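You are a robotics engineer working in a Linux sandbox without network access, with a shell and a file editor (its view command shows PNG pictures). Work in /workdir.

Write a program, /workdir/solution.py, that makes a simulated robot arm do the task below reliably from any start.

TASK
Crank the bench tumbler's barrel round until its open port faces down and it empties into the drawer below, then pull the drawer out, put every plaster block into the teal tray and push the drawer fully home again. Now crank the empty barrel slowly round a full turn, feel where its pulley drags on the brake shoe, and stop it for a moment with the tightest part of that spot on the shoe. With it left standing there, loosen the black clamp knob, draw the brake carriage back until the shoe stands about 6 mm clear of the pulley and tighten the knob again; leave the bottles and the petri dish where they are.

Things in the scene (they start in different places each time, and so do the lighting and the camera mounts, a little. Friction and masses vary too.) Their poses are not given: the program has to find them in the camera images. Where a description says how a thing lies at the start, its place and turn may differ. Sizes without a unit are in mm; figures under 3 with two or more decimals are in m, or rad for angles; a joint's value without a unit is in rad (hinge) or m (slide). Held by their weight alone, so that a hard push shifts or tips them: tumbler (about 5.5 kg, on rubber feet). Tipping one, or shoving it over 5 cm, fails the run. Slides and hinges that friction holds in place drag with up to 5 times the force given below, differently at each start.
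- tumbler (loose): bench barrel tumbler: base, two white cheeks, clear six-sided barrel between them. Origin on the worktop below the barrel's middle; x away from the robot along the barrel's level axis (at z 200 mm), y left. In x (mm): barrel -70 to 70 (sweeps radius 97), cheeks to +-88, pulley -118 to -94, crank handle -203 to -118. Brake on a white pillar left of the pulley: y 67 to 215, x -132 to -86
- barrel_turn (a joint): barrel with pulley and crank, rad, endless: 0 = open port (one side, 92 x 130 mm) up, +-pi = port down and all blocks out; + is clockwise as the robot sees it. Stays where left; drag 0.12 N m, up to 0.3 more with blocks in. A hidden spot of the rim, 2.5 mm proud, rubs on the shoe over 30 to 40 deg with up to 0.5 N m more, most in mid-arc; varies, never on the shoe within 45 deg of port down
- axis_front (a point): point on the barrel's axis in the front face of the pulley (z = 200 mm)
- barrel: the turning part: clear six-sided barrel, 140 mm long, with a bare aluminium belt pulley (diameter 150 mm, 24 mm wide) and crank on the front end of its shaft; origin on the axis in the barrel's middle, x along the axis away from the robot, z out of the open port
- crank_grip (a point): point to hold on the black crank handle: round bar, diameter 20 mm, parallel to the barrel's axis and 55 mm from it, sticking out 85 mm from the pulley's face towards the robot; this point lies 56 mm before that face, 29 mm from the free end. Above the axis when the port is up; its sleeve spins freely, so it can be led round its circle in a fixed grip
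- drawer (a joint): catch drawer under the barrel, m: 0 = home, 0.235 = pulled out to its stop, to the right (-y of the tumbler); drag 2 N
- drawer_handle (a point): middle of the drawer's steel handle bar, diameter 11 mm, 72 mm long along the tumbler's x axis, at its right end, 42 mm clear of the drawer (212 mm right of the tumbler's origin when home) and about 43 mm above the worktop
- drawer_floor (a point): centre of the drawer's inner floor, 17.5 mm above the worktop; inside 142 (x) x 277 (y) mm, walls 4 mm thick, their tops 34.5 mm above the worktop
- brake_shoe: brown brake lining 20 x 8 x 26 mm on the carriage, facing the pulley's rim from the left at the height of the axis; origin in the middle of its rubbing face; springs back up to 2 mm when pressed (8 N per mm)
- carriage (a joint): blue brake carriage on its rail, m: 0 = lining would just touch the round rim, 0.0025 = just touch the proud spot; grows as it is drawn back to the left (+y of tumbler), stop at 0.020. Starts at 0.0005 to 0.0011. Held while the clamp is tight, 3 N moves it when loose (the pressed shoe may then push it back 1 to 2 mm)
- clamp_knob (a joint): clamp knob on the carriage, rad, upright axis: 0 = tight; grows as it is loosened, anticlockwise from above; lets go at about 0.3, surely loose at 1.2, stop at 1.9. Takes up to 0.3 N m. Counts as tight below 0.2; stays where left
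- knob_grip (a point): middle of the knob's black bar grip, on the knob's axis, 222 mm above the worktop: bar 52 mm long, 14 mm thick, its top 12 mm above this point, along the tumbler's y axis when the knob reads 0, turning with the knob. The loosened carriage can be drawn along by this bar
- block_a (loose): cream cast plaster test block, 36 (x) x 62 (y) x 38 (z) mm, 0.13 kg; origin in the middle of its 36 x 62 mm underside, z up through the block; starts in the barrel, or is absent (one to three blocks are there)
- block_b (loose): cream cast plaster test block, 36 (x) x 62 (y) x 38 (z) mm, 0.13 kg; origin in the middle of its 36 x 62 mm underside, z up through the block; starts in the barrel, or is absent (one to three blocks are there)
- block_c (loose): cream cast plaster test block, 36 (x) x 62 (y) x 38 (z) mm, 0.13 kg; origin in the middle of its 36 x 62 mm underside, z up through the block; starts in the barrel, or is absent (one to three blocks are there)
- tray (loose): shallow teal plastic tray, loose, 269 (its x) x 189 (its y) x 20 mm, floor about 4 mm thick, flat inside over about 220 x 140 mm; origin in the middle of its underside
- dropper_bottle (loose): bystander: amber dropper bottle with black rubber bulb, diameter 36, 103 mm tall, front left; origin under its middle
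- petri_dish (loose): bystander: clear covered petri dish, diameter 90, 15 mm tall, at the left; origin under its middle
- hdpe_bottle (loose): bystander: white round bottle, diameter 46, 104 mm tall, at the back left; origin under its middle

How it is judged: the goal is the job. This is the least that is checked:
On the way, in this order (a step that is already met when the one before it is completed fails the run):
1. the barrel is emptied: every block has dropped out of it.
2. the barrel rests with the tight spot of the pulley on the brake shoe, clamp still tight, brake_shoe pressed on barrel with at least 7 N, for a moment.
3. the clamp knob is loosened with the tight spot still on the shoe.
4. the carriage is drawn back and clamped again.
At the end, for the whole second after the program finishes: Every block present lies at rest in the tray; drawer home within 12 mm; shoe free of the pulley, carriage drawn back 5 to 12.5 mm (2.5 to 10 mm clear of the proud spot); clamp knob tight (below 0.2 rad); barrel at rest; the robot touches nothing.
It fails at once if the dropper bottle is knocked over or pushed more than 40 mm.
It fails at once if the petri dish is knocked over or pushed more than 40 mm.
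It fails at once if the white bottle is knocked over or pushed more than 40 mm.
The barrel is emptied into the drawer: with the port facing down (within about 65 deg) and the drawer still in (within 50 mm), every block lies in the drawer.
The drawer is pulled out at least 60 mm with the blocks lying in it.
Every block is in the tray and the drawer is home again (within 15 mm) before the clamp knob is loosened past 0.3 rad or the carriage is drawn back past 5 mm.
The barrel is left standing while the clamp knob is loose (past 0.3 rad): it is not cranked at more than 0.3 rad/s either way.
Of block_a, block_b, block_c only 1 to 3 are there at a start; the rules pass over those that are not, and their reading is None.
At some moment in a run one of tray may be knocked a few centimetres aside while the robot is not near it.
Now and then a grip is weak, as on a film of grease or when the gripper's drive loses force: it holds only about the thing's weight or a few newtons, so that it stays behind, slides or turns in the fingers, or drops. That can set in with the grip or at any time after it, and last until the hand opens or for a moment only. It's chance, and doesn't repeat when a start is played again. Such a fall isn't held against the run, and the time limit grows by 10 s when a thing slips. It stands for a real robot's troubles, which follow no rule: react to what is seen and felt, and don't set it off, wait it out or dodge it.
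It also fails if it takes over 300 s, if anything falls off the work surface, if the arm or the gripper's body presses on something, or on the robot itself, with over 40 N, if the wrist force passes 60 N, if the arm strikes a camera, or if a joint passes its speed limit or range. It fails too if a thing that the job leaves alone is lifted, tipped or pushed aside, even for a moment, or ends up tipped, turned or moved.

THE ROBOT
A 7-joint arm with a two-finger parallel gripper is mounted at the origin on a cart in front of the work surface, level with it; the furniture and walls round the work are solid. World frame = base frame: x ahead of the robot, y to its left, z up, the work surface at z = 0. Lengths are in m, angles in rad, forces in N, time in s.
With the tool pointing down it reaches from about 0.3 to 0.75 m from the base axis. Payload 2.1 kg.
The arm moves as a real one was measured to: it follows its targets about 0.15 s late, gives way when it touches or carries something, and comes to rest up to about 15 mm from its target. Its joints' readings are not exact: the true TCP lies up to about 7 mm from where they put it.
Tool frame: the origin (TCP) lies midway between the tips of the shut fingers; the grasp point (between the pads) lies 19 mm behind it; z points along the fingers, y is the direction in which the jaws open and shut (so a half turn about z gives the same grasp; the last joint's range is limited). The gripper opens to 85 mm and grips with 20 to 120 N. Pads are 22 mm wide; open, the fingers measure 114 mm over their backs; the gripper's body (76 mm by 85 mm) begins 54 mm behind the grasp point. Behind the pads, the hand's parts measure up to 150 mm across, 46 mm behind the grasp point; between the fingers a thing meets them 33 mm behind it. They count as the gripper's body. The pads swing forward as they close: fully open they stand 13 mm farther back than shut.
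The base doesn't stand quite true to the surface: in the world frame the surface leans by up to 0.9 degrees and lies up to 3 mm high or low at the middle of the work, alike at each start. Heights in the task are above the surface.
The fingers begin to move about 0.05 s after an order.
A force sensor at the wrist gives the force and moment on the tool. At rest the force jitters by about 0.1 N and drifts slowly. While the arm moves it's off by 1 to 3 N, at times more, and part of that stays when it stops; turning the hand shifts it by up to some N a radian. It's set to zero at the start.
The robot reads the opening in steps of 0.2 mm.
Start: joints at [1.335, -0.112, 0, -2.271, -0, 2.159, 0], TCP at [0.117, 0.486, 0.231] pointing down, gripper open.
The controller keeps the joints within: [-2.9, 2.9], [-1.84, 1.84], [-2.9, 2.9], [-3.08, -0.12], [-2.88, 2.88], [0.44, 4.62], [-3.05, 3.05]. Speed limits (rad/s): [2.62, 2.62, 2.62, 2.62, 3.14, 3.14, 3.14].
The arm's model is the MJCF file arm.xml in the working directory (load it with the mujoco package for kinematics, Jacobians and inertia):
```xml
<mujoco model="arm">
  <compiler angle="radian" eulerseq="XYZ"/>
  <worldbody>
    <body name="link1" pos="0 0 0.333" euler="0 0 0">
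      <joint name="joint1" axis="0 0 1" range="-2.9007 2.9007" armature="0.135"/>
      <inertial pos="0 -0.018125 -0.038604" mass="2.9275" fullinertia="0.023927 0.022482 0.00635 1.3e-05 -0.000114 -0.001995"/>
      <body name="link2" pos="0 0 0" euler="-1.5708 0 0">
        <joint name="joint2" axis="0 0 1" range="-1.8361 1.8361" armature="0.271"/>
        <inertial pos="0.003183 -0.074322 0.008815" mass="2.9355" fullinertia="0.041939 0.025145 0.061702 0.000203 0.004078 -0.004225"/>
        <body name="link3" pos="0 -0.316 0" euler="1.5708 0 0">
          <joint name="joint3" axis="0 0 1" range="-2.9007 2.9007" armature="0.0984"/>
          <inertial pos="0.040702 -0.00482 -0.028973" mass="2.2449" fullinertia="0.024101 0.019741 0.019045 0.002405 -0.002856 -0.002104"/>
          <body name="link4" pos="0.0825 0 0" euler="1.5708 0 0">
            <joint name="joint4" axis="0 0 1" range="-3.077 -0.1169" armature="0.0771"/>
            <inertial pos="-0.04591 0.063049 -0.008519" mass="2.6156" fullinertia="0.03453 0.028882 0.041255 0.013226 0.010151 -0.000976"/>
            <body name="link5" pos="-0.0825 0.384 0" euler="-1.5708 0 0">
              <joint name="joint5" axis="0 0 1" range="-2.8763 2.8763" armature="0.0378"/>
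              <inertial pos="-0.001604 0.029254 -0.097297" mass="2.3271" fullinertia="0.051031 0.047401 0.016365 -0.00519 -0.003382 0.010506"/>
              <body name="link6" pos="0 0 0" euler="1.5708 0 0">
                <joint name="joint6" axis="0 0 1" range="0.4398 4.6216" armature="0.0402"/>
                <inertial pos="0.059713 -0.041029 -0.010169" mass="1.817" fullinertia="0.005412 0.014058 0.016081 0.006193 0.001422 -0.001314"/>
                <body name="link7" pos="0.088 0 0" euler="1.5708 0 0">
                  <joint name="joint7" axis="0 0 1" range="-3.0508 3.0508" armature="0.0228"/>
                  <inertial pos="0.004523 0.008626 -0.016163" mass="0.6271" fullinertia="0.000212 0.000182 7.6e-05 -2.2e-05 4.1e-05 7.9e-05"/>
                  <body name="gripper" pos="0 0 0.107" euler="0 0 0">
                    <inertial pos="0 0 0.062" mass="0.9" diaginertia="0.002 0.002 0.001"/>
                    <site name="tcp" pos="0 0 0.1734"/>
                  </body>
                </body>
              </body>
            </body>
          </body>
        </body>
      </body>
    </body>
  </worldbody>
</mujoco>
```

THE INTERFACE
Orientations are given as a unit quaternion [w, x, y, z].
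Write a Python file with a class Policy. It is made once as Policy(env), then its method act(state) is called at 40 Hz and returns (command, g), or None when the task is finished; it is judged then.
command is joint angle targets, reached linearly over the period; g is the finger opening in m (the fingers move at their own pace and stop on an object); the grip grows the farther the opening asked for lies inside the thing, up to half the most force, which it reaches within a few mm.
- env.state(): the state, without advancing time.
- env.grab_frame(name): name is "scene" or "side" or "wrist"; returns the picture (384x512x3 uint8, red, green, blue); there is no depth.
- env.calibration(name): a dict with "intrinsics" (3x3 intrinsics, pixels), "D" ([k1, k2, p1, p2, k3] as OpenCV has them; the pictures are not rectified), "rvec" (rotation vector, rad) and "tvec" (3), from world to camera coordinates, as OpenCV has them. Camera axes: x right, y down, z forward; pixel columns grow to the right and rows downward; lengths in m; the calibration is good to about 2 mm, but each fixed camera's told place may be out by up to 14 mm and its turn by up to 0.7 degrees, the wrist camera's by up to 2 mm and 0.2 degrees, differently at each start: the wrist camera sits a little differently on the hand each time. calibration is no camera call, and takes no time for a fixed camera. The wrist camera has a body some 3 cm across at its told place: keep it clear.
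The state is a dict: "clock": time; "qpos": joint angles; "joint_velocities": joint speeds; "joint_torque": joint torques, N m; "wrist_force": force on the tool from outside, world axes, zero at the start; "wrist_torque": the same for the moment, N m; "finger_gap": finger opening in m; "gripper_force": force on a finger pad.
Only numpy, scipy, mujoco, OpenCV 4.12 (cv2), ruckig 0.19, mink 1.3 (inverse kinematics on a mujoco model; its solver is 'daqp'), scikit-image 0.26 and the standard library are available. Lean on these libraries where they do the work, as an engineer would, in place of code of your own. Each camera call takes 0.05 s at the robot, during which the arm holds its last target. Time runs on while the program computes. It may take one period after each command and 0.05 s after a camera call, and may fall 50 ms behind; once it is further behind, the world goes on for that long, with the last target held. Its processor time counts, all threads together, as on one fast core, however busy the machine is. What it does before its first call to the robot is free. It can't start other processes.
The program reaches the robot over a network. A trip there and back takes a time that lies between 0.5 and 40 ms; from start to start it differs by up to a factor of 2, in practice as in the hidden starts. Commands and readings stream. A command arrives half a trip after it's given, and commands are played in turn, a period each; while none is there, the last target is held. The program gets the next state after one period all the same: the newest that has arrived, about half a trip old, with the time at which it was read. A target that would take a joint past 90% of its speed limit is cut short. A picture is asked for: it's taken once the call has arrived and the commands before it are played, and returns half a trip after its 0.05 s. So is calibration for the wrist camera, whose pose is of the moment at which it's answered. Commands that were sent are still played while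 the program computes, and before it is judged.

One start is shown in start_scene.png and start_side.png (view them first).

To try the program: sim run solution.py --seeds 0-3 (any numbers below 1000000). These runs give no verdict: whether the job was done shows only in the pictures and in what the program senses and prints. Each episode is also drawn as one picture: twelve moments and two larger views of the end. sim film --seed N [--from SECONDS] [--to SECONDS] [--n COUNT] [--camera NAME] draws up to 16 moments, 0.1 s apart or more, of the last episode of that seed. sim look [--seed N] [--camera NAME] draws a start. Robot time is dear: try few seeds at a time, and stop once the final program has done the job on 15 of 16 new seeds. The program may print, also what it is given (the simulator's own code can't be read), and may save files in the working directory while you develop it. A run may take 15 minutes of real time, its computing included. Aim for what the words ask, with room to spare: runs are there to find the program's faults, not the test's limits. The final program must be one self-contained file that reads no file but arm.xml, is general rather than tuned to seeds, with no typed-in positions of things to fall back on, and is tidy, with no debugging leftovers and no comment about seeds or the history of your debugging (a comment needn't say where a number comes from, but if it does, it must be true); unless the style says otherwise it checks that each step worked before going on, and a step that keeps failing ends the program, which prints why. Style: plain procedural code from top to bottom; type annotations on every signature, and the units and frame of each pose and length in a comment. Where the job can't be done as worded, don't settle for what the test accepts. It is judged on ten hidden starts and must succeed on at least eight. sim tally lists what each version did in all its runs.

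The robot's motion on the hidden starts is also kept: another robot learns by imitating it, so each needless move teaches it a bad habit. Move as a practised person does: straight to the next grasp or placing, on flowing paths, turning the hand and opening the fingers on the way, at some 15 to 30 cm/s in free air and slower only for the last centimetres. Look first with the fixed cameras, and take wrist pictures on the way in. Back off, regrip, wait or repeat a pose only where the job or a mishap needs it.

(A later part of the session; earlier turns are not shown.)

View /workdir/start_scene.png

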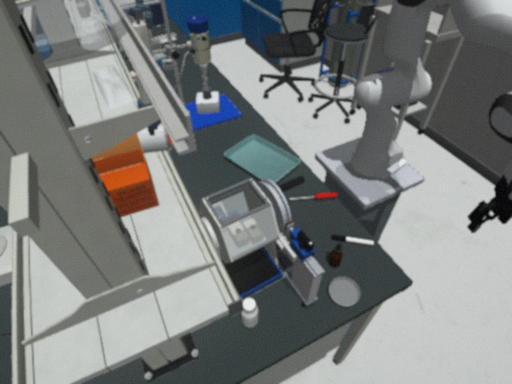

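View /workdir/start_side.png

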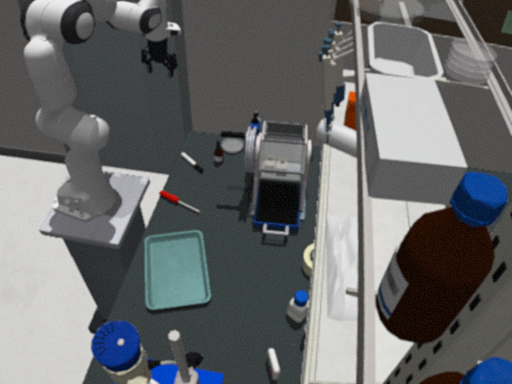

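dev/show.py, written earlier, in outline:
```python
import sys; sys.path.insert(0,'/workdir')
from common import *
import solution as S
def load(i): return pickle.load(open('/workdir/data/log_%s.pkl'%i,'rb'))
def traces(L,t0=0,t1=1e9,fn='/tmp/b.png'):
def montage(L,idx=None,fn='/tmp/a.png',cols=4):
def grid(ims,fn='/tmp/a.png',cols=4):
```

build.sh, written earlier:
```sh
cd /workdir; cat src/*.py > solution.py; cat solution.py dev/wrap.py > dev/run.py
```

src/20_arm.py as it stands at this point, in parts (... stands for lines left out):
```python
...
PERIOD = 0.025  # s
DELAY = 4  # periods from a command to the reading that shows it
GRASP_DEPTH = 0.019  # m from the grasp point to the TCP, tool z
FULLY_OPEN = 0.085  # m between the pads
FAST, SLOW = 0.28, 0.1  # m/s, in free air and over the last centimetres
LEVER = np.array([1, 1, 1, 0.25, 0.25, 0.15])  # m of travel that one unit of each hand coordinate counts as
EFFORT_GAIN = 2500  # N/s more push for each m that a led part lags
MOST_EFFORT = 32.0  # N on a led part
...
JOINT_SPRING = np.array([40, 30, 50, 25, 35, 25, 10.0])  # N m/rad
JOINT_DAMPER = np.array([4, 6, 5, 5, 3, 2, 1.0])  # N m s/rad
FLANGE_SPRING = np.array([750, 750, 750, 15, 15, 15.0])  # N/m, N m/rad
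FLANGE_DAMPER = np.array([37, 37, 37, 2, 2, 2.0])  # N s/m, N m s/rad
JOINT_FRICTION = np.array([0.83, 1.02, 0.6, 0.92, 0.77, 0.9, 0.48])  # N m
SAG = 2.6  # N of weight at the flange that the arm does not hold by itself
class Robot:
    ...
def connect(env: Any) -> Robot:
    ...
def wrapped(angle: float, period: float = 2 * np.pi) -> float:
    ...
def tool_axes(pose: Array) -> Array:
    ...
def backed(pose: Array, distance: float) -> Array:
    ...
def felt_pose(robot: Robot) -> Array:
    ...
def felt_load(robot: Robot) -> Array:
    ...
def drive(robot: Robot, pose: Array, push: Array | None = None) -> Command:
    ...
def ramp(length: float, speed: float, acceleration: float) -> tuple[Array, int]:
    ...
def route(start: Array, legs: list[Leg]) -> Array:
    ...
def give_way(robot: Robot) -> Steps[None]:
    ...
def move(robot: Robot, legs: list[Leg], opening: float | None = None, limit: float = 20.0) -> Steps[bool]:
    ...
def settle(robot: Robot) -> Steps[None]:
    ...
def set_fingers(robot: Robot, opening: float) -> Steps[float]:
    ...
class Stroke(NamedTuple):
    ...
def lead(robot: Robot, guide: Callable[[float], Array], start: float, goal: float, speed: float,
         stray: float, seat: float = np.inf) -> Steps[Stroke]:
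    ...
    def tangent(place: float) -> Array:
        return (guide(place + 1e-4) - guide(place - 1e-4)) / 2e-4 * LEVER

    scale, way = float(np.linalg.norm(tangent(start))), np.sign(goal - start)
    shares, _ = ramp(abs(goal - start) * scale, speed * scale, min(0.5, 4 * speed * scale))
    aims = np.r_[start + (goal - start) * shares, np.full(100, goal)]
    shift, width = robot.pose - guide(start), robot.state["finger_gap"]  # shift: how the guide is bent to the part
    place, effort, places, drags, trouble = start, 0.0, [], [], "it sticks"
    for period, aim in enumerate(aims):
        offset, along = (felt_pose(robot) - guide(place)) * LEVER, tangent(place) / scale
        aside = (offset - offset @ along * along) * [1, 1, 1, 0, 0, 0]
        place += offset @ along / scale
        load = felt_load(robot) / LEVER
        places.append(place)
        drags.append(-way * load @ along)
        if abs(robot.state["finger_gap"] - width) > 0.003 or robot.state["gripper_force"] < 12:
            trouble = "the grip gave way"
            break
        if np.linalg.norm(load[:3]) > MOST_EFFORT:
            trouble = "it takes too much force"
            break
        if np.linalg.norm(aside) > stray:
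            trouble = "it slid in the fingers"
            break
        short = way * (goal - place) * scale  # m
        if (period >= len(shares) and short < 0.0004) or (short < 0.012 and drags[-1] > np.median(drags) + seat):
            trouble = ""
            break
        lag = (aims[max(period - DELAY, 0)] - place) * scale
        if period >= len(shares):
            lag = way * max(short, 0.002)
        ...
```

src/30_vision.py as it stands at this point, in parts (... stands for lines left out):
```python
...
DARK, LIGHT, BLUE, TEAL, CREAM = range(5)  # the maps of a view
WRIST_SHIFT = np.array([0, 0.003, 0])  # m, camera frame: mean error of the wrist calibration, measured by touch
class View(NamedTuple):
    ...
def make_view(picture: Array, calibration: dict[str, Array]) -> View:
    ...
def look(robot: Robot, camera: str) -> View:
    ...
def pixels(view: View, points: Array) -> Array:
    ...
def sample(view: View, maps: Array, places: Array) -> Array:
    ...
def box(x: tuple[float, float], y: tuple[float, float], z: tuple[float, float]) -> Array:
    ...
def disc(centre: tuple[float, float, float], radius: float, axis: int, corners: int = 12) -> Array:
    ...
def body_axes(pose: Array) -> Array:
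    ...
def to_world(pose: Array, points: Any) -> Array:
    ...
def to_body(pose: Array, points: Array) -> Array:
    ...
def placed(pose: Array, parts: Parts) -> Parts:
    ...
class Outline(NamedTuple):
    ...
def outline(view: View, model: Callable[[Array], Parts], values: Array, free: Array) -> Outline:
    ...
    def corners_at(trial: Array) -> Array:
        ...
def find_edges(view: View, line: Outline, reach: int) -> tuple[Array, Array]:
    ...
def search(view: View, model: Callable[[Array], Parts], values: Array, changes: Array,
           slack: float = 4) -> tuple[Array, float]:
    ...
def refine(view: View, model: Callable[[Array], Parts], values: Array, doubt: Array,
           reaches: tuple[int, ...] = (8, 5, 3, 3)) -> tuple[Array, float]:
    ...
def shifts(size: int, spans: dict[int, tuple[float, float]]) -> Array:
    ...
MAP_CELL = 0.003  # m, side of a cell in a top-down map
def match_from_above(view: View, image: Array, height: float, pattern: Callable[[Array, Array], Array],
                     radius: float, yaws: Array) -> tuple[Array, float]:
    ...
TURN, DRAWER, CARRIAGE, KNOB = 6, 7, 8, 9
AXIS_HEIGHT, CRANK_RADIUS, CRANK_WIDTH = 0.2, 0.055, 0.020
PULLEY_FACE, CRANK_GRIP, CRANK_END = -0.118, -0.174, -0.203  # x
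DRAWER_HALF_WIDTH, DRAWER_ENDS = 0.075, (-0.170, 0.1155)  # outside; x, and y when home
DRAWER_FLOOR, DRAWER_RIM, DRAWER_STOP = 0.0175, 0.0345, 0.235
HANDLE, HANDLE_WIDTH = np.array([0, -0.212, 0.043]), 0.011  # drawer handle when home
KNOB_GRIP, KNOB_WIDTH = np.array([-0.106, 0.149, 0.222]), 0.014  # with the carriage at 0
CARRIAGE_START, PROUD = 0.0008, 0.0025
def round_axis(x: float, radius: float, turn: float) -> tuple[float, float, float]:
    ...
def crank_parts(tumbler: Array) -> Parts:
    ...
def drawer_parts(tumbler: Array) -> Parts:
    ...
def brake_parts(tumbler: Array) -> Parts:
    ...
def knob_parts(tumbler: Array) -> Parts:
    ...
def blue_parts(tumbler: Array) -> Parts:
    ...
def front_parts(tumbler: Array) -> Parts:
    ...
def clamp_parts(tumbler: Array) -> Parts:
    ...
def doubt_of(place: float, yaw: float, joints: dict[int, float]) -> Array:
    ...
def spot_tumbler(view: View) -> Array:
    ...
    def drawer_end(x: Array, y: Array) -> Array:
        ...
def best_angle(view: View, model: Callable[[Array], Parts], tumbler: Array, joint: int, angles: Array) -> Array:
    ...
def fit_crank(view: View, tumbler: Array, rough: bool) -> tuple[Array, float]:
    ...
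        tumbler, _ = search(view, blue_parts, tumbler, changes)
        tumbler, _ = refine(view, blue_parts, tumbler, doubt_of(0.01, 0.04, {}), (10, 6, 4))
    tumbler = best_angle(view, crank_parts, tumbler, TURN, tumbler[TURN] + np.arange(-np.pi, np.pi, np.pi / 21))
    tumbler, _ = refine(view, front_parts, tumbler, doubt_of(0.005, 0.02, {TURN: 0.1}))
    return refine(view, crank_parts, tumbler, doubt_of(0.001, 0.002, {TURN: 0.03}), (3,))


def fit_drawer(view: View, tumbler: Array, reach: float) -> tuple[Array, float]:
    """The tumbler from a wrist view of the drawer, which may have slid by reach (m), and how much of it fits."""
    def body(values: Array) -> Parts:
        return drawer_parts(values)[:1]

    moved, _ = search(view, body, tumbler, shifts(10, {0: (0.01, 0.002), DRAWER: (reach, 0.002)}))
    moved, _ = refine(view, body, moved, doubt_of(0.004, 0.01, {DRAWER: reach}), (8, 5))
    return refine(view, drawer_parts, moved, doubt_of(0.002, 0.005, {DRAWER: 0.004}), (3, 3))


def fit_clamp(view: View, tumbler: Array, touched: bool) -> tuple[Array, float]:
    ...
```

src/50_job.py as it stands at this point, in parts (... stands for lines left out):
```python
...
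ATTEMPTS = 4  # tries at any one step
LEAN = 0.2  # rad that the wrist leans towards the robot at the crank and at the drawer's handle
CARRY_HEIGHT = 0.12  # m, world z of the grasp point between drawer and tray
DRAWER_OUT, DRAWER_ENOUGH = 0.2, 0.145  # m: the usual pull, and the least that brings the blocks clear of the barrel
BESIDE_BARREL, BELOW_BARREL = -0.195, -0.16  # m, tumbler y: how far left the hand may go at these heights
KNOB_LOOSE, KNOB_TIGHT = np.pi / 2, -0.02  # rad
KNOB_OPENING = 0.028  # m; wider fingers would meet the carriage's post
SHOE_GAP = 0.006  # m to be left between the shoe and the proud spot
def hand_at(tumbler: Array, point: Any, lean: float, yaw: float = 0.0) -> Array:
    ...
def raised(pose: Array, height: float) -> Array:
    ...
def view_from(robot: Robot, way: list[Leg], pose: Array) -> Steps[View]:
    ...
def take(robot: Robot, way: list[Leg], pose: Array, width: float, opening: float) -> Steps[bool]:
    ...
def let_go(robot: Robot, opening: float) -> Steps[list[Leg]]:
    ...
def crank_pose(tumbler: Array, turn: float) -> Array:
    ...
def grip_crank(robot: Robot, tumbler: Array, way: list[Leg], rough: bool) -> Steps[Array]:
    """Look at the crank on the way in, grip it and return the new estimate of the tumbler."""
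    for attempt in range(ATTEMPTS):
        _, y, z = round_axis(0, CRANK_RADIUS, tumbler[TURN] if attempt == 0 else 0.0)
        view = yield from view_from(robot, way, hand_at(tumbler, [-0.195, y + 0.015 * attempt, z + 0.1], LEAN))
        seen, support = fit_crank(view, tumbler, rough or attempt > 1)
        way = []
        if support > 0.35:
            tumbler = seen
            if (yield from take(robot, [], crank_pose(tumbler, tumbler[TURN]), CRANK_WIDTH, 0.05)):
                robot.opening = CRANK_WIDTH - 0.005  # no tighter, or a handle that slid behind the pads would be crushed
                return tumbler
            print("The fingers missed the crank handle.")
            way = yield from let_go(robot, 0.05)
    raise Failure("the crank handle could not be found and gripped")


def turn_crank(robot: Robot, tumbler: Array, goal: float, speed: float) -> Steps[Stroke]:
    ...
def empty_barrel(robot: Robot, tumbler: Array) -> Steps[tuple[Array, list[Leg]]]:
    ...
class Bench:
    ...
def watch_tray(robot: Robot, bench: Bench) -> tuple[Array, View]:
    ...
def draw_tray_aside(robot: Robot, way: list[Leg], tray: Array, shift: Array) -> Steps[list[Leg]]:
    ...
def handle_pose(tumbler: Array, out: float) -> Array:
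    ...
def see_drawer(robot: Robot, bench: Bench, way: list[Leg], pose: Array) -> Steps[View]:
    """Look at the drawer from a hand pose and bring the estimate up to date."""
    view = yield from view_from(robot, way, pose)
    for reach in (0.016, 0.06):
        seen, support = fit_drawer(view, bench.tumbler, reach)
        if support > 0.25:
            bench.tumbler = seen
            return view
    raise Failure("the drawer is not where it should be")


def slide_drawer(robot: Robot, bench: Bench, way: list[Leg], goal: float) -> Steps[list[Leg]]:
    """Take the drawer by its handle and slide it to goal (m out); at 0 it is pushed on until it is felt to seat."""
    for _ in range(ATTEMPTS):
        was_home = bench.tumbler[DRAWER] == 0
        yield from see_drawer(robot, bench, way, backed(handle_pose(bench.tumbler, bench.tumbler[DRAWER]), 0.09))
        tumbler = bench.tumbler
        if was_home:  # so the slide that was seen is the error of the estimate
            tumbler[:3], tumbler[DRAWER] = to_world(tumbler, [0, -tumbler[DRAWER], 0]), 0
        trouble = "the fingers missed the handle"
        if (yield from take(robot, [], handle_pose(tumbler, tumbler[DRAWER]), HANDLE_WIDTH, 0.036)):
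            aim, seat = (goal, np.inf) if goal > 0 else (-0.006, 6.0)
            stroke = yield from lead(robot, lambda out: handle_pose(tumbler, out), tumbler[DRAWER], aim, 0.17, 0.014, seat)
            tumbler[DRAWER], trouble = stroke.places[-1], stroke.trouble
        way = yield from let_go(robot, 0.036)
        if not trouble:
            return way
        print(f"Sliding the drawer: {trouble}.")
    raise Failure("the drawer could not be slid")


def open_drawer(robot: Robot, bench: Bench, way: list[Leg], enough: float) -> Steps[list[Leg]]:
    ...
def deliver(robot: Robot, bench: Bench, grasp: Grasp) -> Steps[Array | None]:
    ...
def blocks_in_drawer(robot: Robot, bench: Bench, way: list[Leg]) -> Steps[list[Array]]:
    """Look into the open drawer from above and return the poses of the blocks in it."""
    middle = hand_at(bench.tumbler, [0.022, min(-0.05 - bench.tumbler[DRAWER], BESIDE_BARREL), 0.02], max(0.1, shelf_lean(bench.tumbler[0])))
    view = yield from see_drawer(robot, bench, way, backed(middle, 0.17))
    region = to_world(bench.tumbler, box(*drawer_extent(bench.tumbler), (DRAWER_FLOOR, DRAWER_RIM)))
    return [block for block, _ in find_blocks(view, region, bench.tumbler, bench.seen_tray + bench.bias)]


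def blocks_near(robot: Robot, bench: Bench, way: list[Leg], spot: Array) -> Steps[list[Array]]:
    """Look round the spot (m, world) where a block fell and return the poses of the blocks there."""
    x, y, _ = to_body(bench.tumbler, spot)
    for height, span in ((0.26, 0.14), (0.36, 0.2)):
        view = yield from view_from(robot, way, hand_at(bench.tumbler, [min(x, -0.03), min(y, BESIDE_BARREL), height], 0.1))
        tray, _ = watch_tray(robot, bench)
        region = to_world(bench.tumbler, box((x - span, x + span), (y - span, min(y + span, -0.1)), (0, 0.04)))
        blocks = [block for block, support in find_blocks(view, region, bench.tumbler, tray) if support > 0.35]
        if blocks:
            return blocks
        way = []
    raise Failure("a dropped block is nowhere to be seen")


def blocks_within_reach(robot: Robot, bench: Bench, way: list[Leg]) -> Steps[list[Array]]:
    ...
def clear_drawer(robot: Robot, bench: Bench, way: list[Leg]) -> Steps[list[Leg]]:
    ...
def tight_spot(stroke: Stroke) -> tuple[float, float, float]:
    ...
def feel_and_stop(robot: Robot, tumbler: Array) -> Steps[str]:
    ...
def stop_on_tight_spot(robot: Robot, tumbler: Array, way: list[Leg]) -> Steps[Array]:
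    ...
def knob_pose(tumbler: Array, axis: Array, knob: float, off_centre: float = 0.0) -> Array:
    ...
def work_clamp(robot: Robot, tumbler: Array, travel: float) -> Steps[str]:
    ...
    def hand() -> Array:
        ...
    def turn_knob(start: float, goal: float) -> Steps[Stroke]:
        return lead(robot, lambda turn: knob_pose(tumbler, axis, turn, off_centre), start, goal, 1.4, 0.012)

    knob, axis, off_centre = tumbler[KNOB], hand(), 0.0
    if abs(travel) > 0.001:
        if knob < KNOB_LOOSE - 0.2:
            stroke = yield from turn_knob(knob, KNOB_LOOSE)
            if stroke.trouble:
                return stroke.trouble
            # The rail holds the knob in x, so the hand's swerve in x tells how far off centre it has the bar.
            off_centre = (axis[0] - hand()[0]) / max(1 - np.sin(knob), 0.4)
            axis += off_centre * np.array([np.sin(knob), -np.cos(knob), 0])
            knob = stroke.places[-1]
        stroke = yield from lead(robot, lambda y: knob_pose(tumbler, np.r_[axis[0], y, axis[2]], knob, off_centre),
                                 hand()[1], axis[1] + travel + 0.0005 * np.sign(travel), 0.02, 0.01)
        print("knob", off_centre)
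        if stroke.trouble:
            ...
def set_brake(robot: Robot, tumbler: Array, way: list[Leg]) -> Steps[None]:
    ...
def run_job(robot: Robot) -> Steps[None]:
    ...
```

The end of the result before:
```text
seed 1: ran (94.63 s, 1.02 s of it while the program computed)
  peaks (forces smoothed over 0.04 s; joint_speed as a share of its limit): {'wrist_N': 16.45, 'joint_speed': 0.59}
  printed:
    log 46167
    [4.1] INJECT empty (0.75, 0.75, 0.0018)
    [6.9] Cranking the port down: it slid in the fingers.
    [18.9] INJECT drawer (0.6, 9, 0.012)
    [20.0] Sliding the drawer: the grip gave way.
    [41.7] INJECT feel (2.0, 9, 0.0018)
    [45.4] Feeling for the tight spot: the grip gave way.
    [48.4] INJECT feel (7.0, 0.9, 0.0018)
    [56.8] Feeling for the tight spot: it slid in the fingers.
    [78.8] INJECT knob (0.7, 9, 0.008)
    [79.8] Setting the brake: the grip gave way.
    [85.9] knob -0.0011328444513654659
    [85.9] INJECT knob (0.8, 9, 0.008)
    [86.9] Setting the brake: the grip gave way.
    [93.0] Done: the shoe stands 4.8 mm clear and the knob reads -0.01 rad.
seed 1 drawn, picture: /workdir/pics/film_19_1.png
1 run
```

```bash
cd /workdir/dev; python show.py 46167 | cut -c1-200; python -c "
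from show import *
L=load('46167'); traces(L,3,62)"
```

View /tmp/b.png

View /tmp/a.png

```text
  0.0 spot_tumbler pic 0 [0.6218 0.1582 0.     0.     0.     0.06   0.     0.     0.0008 0.    ] 0.09s
  2.4 fit_crank pic 1 [ 0.6237  0.1511  0.0043 -0.0044 -0.0019  0.0652 -0.0281  0.      0.0008  0.    ] 0.7903225806451613 0.20s
  4.1 lead -0.028->3.142 end 2.6167 'it slid in the fingers' dur 2.5 drag med 5.1 max 13.8
  8.0 fit_crank pic 2 [ 0.6236  0.1544  0.0032 -0.0063 -0.002   0.0697  2.4825  0.      0.0008  0.    ] 0.5555555555555556 0.29s
  9.8 lead 2.482->3.142 end 3.1971 '' dur 1.0 drag med 3.2 max 4.7
 11.1 find_tray pic 3 [ 0.4629 -0.2441  0.      0.      0.      2.9421] 0.11s
 11.1 tray_shift pic 3 [0.    0.045 0.   ] 0.01s
 15.1 find_tray pic 4 [ 0.4527 -0.2973  0.      0.      0.      2.9197] 0.14s
 17.4 fit_drawer pic 5 [ 0.6242  0.1541  0.0013 -0.0061 -0.0018  0.0711  3.1971 -0.0059  0.0008  0.    ] 0.5287356321839081 0.03s
 18.9 lead 0.000->0.200 end 0.0680 'the grip gave way' dur 0.8 drag med 8.2 max 10.3
 21.1 fit_drawer pic 6 [ 0.6241  0.1602  0.0006 -0.0054 -0.0016  0.0714  3.1971  0.0756  0.0008  0.    ] 0.1206896551724138 0.02s
 21.1 fit_drawer pic 6 [ 0.6243  0.1602  0.0004 -0.0051 -0.0016  0.0702  3.1971  0.0877  0.0008  0.    ] 0.44508670520231214 0.02s
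 22.7 lead 0.088->0.200 end 0.2012 '' dur 1.3 drag med 7.2 max 10.8
 25.9 fit_drawer pic 7 [ 0.6247  0.1601 -0.0001 -0.0052 -0.0017  0.0663  3.1971  0.206   0.0008  0.    ] 0.703030303030303 0.03s
 25.9 blocks pic 7 [([0.639, -0.112, 0.037, 0.0, -0.0, 3.032], 0.87)] 0.04s
 25.9 grasp [ 0.6391 -0.1123  0.04   -0.0144 -0.1307 -0.1099] 0.062 0.084 0.02s
 27.6 find_tray pic 8 [ 0.4524 -0.297   0.      0.      0.      2.9153] 0.01s
 27.6 free_place pic 8 [0.068 0.    0.004] 0.00s
 32.6 fit_drawer pic 9 [ 0.6262  0.1601 -0.0015 -0.0042 -0.0014  0.07    3.1971  0.204   0.0008  0.    ] 0.5229885057471264 0.01s
 34.1 lead 0.204->-0.006 end -0.0051 '' dur 3.2 drag med 9.8 max 16.0
 40.0 fit_crank pic 10 [ 0.6226  0.1557  0.0034 -0.0068 -0.0012  0.0763  3.1342  0.      0.0008  0.    ] 0.6228571428571429 0.38s
 41.7 lead 3.134->9.417 end 4.8978 'the grip gave way' dur 3.3 drag med 2.9 max 4.1
 46.5 fit_crank pic 11 [ 0.6229  0.1529  0.0041 -0.0072 -0.0021  0.0697  4.2149  0.      0.0008  0.    ] 0.7557251908396947 0.37s
 48.4 lead 4.215->10.498 end 8.7244 'it slid in the fingers' dur 8.1 drag med 3.4 max 12.9
 57.9 fit_crank pic 12 [ 0.6236  0.1542  0.0032 -0.0077 -0.0024  0.0717  8.4182  0.      0.0008  0.    ] 0.593939393939394 0.18s
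 59.6 lead 8.418->14.701 end 14.7071 '' dur 11.2 drag med 3.3 max 13.1
 70.8 tight_spot pic 12 12.855556750343514 3.518195763265615 9.243946641418914 0.00s
 70.8 lead 14.707->12.856 end 12.8627 '' dur 3.9 drag med 3.7 max 12.6
 77.5 fit_clamp pic 13 [ 0.6203  0.1543  0.0038 -0.0076 -0.0018  0.0712 12.8627  0.      0.0008 -0.0057] 0.5031847133757962 0.05s
 78.8 lead -0.006->1.571 end 0.5970 'the grip gave way' dur 0.9 drag med 0.9 max 1.2
 81.2 fit_clamp pic 14 [ 0.6203  0.1543  0.0038 -0.008  -0.0007  0.0712 12.8627  0.      0.0009  0.5847] 0.4968553459119497 0.06s
 82.8 lead 0.585->1.571 end 1.5732 '' dur 1.4 drag med 1.0 max 1.2
 84.3 lead 0.151->0.159 end 0.1591 '' dur 1.6 drag med 9.0 max 13.0
 85.9 lead 1.573->-0.020 end 0.8290 'the grip gave way' dur 1.0 drag med 1.2 max 1.4
 88.5 fit_clamp pic 15 [ 0.6203  0.1543  0.0038 -0.0082 -0.0011  0.0712 12.8627  0.      0.0082  0.8258] 0.3888888888888889 0.09s
 90.1 lead 0.826->-0.020 end -0.0175 '' dur 1.5 drag med 1.4 max 2.6
 93.0 fit_clamp pic 16 [ 0.6203  0.1543  0.0038 -0.0083 -0.0012  0.0712 12.8627  0.      0.0073 -0.009 ] 0.48427672955974843 0.06s
```

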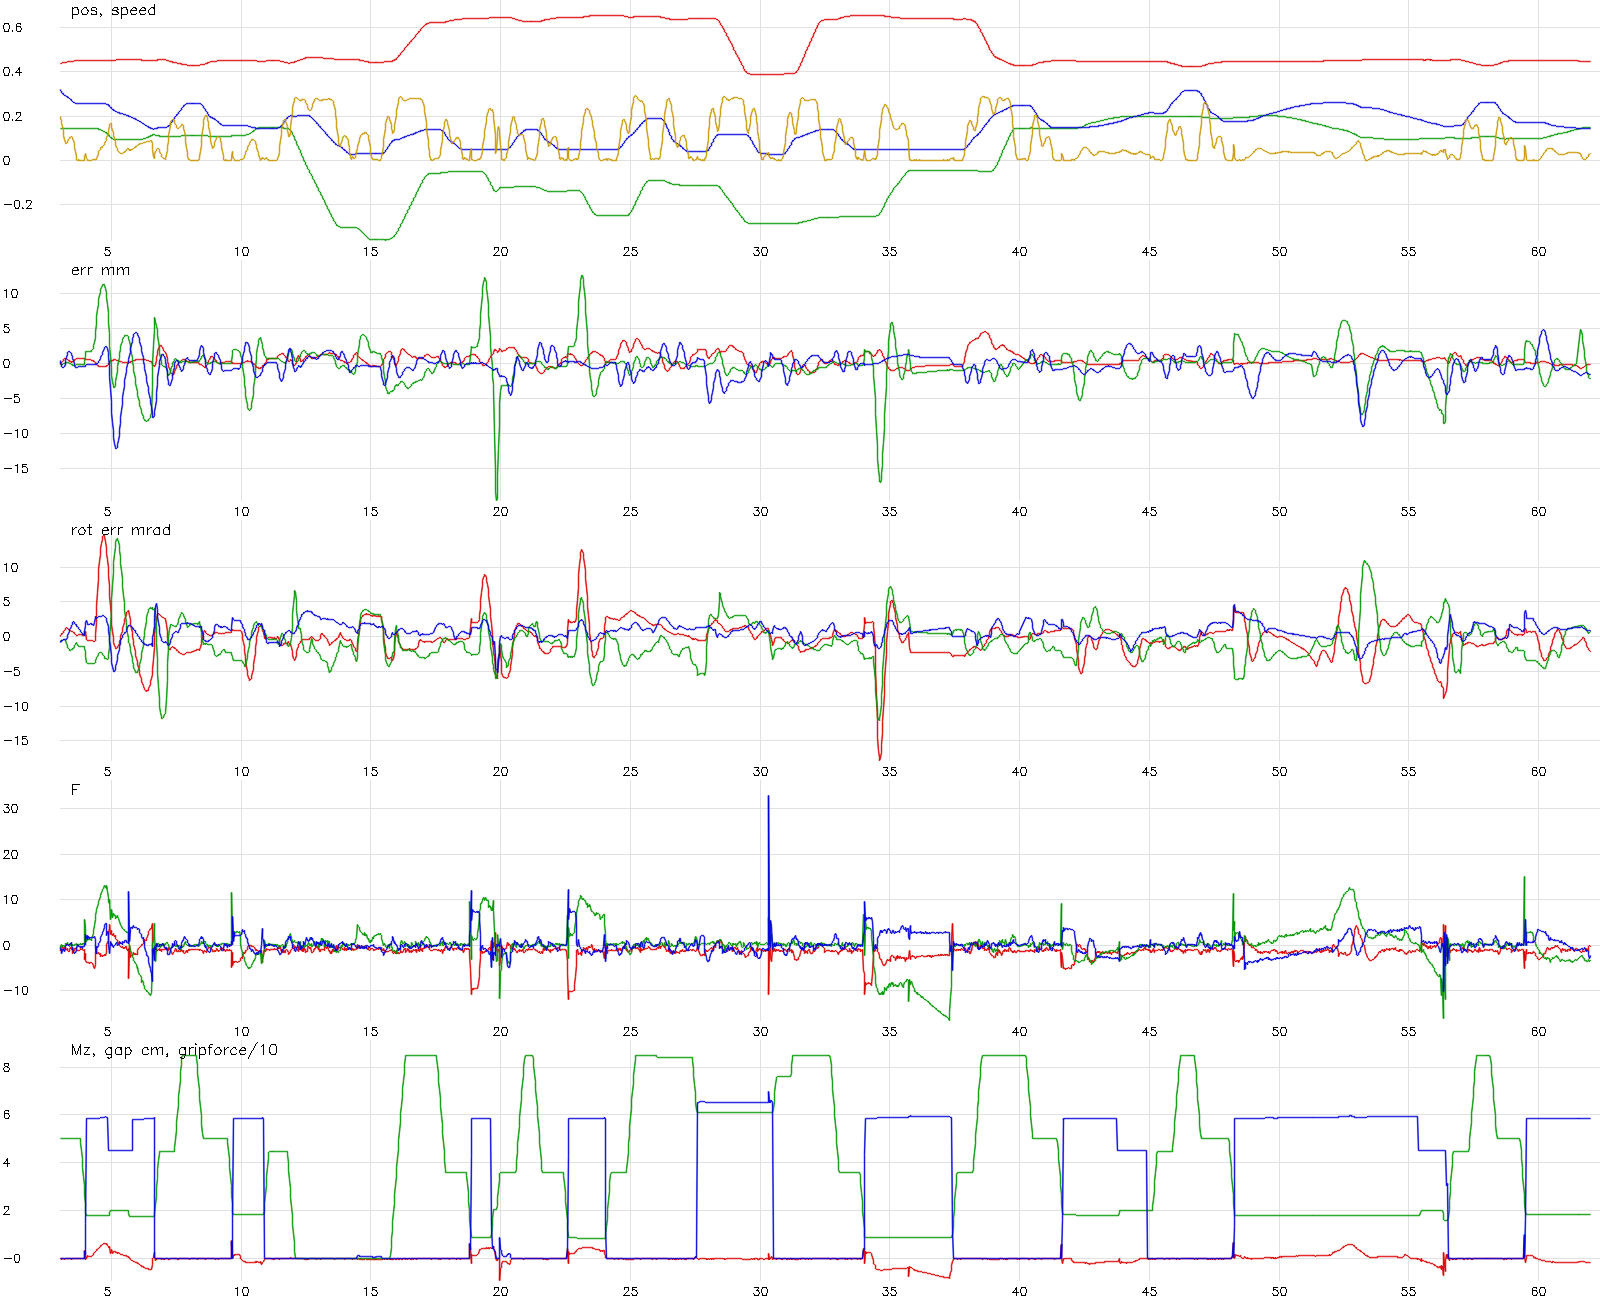

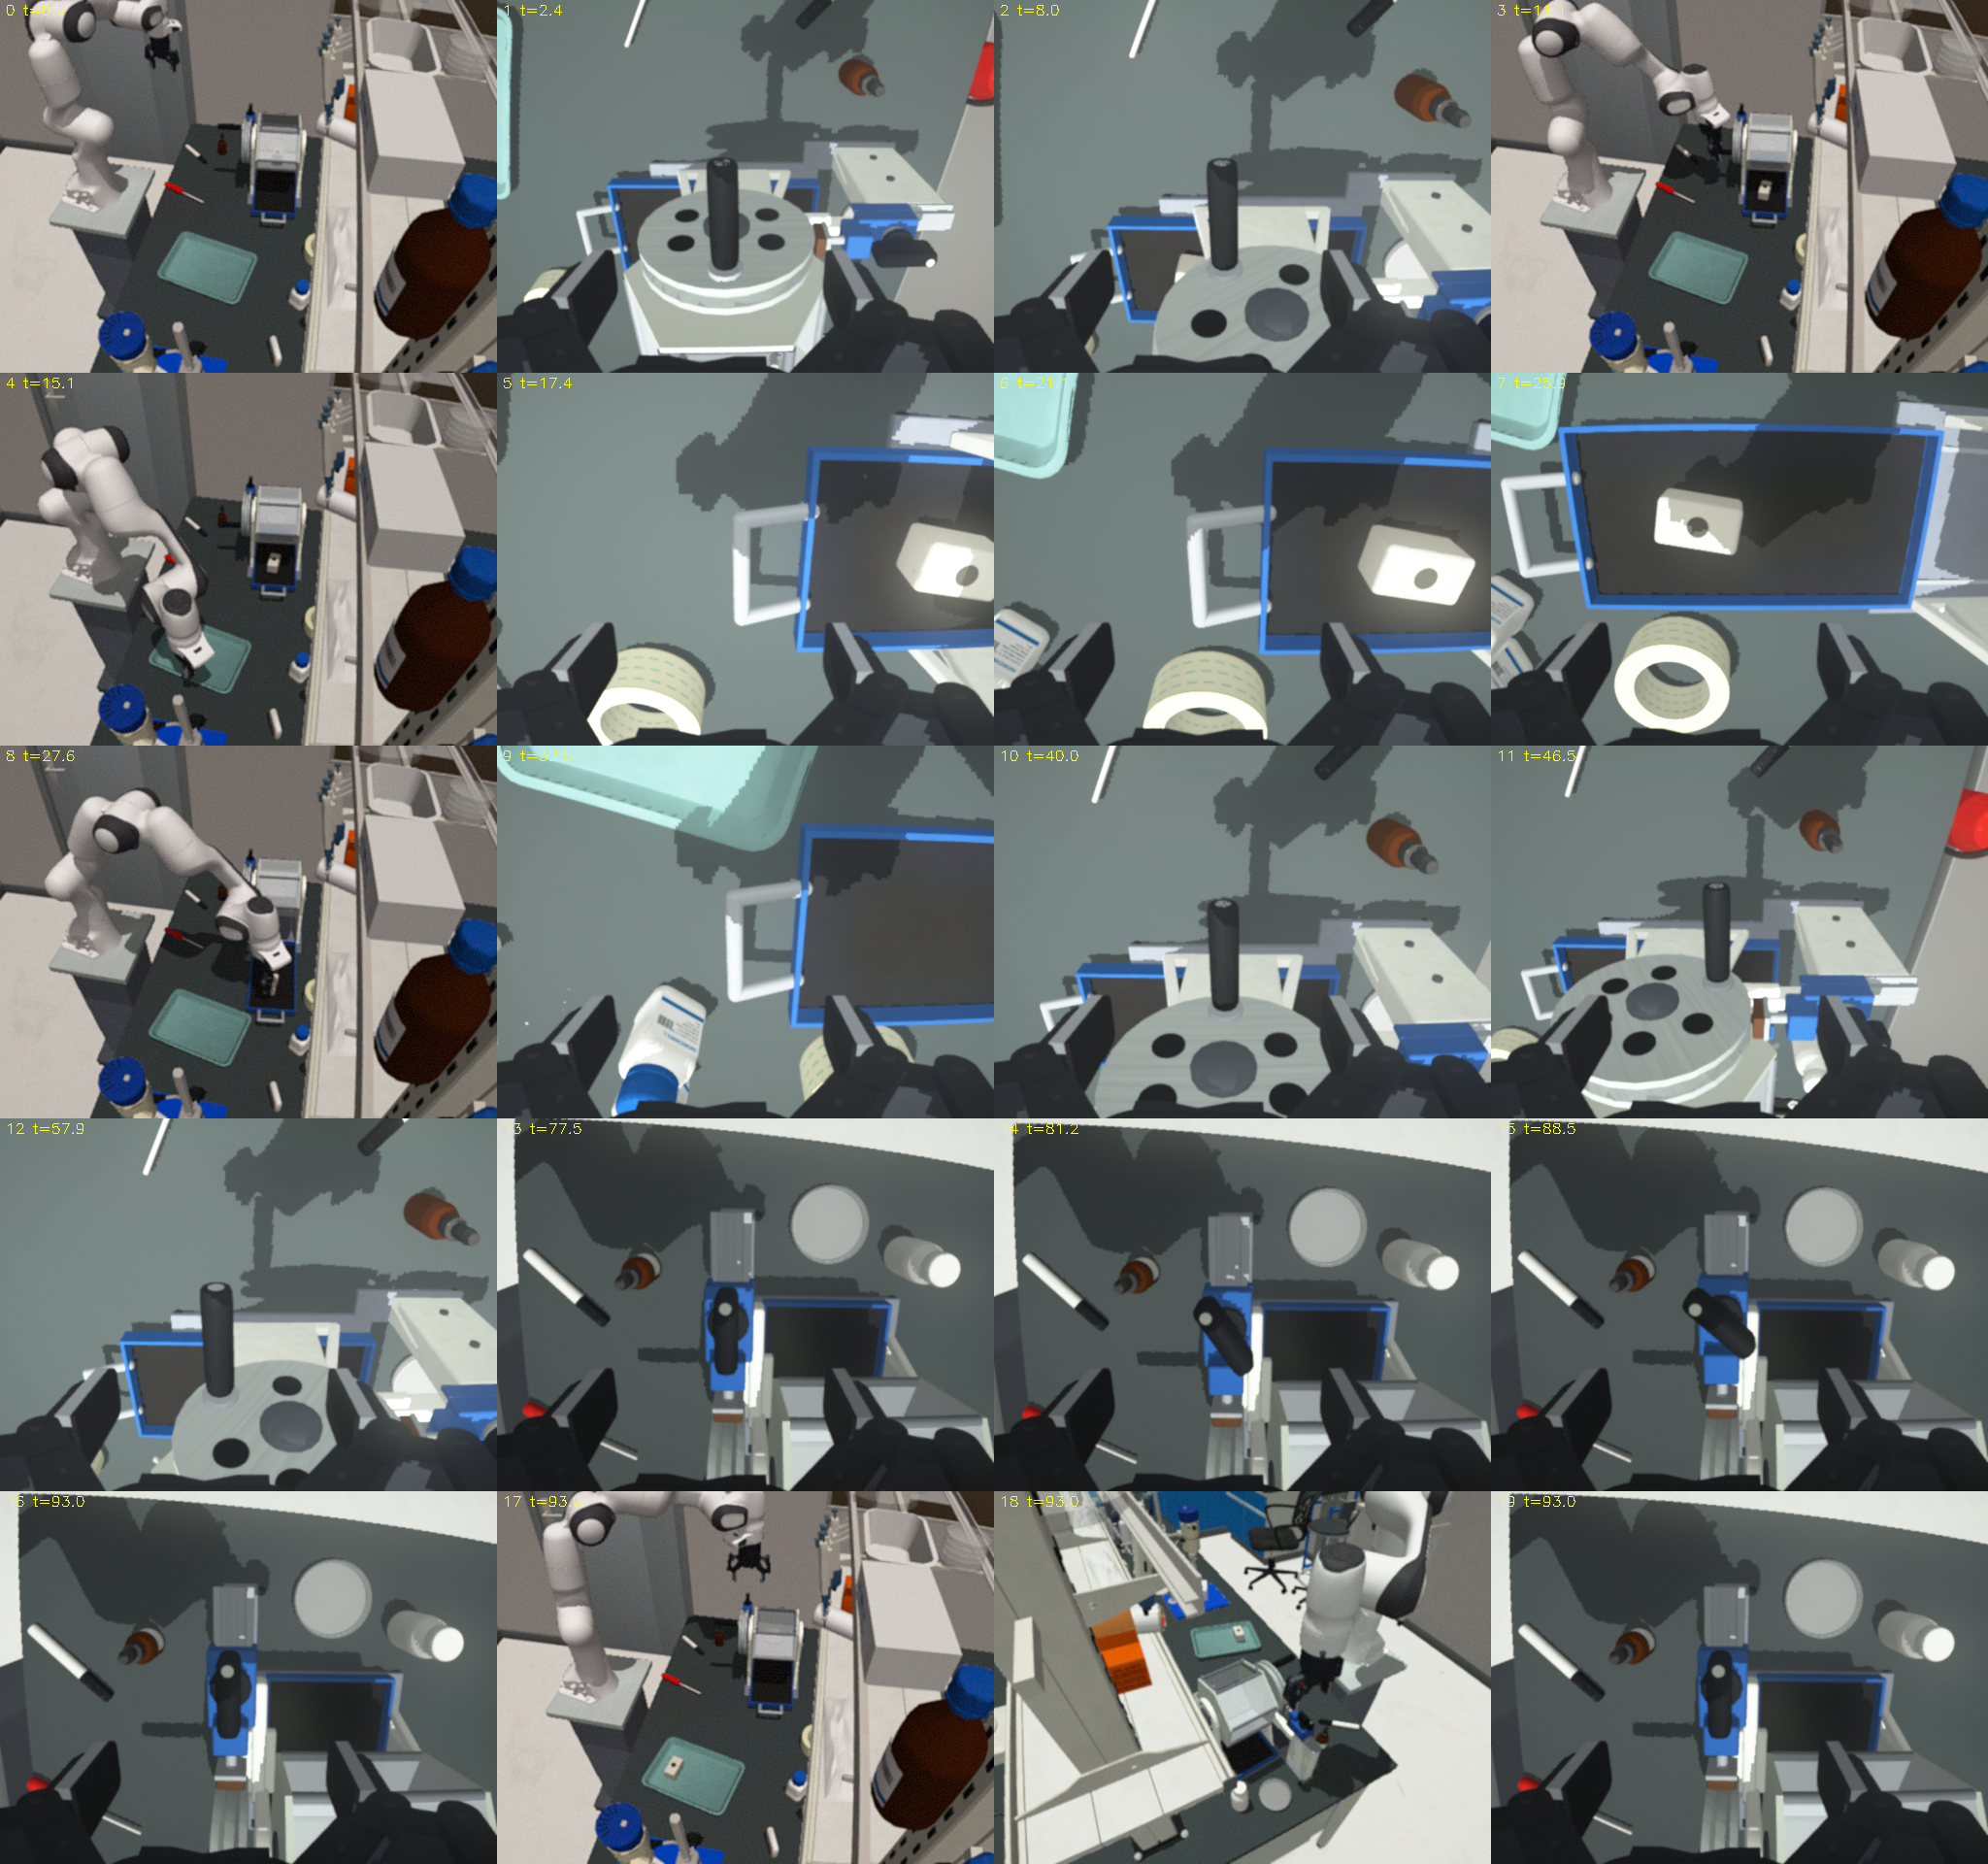

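```bash
cd /workdir; python - <<'E'
p='src/20_arm.py'; s=open(p).read()
s=s.replace("lag = way * max(short, 0.002)","lag = way * max(short, 0.002 if np.isinf(seat) else 0.008)")
open(p,'w').write(s)
p='src/30_vision.py'; s=open(p).read()
s=s.replace('''def fit_drawer(view: View, tumbler: Array, reach: float) -> tuple[Array, float]:
    """The tumbler from a wrist view of the drawer, which may have slid by reach (m), and how much of it fits."""''','''def fit_drawer(view: View, tumbler: Array) -> tuple[Array, float]:
    """The tumbler and the drawer's slide from a wrist view of the drawer, and how much of the drawer fits."""''')
s=s.replace("DRAWER: (reach, 0.002)","DRAWER: (0.05, 0.002)").replace("{DRAWER: reach}","{DRAWER: 0.01}")
open(p,'w').write(s)
p='src/50_job.py'; s=open(p).read()
s=s.replace('''    for reach in (0.016, 0.06):
        seen, support = fit_drawer(view, bench.tumbler, reach)
        if support > 0.25:
            bench.tumbler = seen
            return view
    raise Failure("the drawer is not where it should be")
''','''    bench.tumbler, support = fit_drawer(view, bench.tumbler)
    if support < 0.2:
        raise Failure("the drawer is not where it should be")
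    return view
''').replace("(-0.006, 6.0)","(-0.007, 4.5)").replace("CRANK_WIDTH - 0.005 ","CRANK_WIDTH - 0.0035 ").replace('        print("knob", off_centre)\n','')
open(p,'w').write(s)
E
sh dev/build.sh; cat > dev/stats.py <<'E'
from show import *
import os
for f in sorted(glob.glob('../data/log_*'),key=os.path.getmtime):
  L=pickle.load(open(f,'rb'))
  for c in [c for c in L['calls'] if c[0]=='find_blocks'][:1]:
    _,im,cal,_=L['pics'][c[1]]; cal=cal|{'tvec':cal['tvec']+S.WRIST_SHIFT}; v=S.make_view(im,cal); r=cv2.GaussianBlur(cv2.undistort(im,cal['intrinsics'],cal['D']).astype(np.float32),(0,0),.8); tb=c[2][2]
    cool=(r[...,1]+r[...,2]-2*r[...,0])/(r[...,1]+r[...,2]+2*r[...,0]+60); sh=cool.shape
    fl=cv2.erode(S.paint(sh,S.pixels(v,S.to_world(tb,S.box(*S.drawer_extent(tb),(.0175,.0175))))),np.ones((31,31))); bl=np.zeros(sh,np.uint8); top=bl.copy()
    for b,_ in c[3]:
        bl|=S.paint(sh,S.pixels(v,S.to_world(b,S.BLOCK_CORNERS))); top|=S.paint(sh,S.pixels(v,S.to_world(b,S.box((-.012,.012),(-.026,-.013),(.0185,.0185)))))|S.paint(sh,S.pixels(v,S.to_world(b,S.box((-.012,.012),(.013,.026),(.0185,.0185)))))
    fl=(fl>0)&(cv2.dilate(bl,np.ones((21,21)))==0); top=top>0
    print(f[-9:-4],'floor red',np.percentile(r[fl,0],[5,99.5]).round(),'cool',np.median(cool[fl]).round(3),'top red',np.percentile(r[top,0],[2,50]).round(),'cool',np.percentile(cool[top],[50,98]).round(3),'table cool',np.percentile(cool[10:40,60:400],[2,50]).round(3),'land',[S.to_body(tb,b[:3])[1].round(3)+tb[7].round(3) for b,_ in c[3]],[round(s,2) for _,s in c[3]])
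E
sim run dev/run.py --seeds 10-13; cd dev; python stats.py | sed 's/np.float64//g'
```

```text
seed 10: ran (77.97 s, 0.43 s of it while the program computed)
  peaks (forces smoothed over 0.04 s; joint_speed as a share of its limit): {'wrist_N': 18.38, 'joint_speed': 0.57}
  printed:
    log 78363
    [27.1] A block was missed or slipped out of the fingers.
    [76.3] Done: the shoe stands 5.6 mm clear and the knob reads -0.01 rad.
seed 11: ran (75.27 s, 0.58 s of it while the program computed)
  peaks (forces smoothed over 0.04 s; joint_speed as a share of its limit): {'wrist_N': 17.88, 'joint_speed': 0.56}
  printed:
    log 28316
    [33.7] A block was missed or slipped out of the fingers.
    [73.5] Done: the shoe stands 5.7 mm clear and the knob reads -0.02 rad.
seed 12: ran (58.28 s, 0.43 s of it while the program computed)
  peaks (forces smoothed over 0.04 s; joint_speed as a share of its limit): {'wrist_N': 20.99, 'joint_speed': 0.5}
  printed:
    log 08005
    [23.7] A block was missed or slipped out of the fingers.
    [27.3] A block was missed or slipped out of the fingers.
    [31.4] A block was missed or slipped out of the fingers.
    [35.6] A block was missed or slipped out of the fingers.
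    [39.8] A block was missed or slipped out of the fingers.
    [44.0] A block was missed or slipped out of the fingers.
    [48.3] A block was missed or slipped out of the fingers.
    [52.5] A block was missed or slipped out of the fingers.
    [56.7] A block was missed or slipped out of the fingers.
    [56.7] Stopped: the blocks could not all be put into the tray.
seed 13: ran (61.91 s, 0.57 s of it while the program computed)
  peaks (forces smoothed over 0.04 s; joint_speed as a share of its limit): {'wrist_N': 15.42, 'joint_speed': 0.55}
  printed:
    log 24650
    [60.2] Done: the shoe stands 5.6 mm clear and the knob reads -0.01 rad.
seed 10 drawn, picture: /workdir/pics/film_23_10.png
seed 11 drawn, picture: /workdir/pics/film_23_11.png
seed 12 drawn, picture: /workdir/pics/film_23_12.png
seed 13 drawn, picture: /workdir/pics/film_23_13.png
4 run
45353 floor red [33. 67.] cool 0.025 top red [174. 254.] cool [-0.001  0.027] table cool [0.057 0.061] land [(-0.037000000000000005)] [0.65]
71101 floor red [30. 54.] cool 0.013 top red [108. 254.] cool [-0.     0.232] table cool [0.049 0.058] land [(-0.087)] [0.64]
54653 floor red [41. 73.] cool 0.028 top red [210. 255.] cool [0.    0.002] table cool [0.057 0.06 ] land [(-0.089), (-0.08399999999999999)] [0.59, 0.7]
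18807 floor red [23. 45.] cool 0.003 top red [155. 250.] cool [-0.004  0.004] table cool [0.051 0.055] land [(-0.07799999999999999), (-0.07699999999999999), (-0.07599999999999998)] [0.44, 0.43, 0.41]
19223 floor red [38. 71.] cool 0.024 top red [174. 177.] cool [0.    0.005] table cool [0.05  0.054] land [(-0.034), (-0.031), (-0.027000000000000024)] [0.69, 0.62, 0.41]
46167 floor red [41. 75.] cool 0.006 top red [195. 201.] cool [-0.013 -0.001] table cool [0.048 0.056] land [(-0.06700000000000003)] [0.87]
24650 floor red [29. 71.] cool 0.023 top red [203. 251.] cool [-0.     0.002] table cool [0.058 0.067] land [(-0.1), (-0.1)] [0.67, 0.7]
08005 floor red [25. 43.] cool 0.025 top red [134. 252.] cool [-0.001  0.   ] table cool [0.066 0.072] land [(-0.07300000000000004), (-0.02100000000000002), (-0.027000000000000024)] [0.64, 0.62, 0.57]
78363 floor red [30. 49.] cool 0.018 top red [164. 244.] cool [-0.011 -0.01 ] table cool [0.046 0.054] land [(-0.05700000000000002), (-0.094), (-0.094)] [0.61, 0.45, 0.65]
28316 floor red [26. 42.] cool 0.019 top red [240. 242.] cool [-0.01  -0.008] table cool [0.049 0.054] land [(-0.08499999999999999), (-0.08299999999999999), (-0.08299999999999999)] [0.65, 0.62, 0.4]
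```

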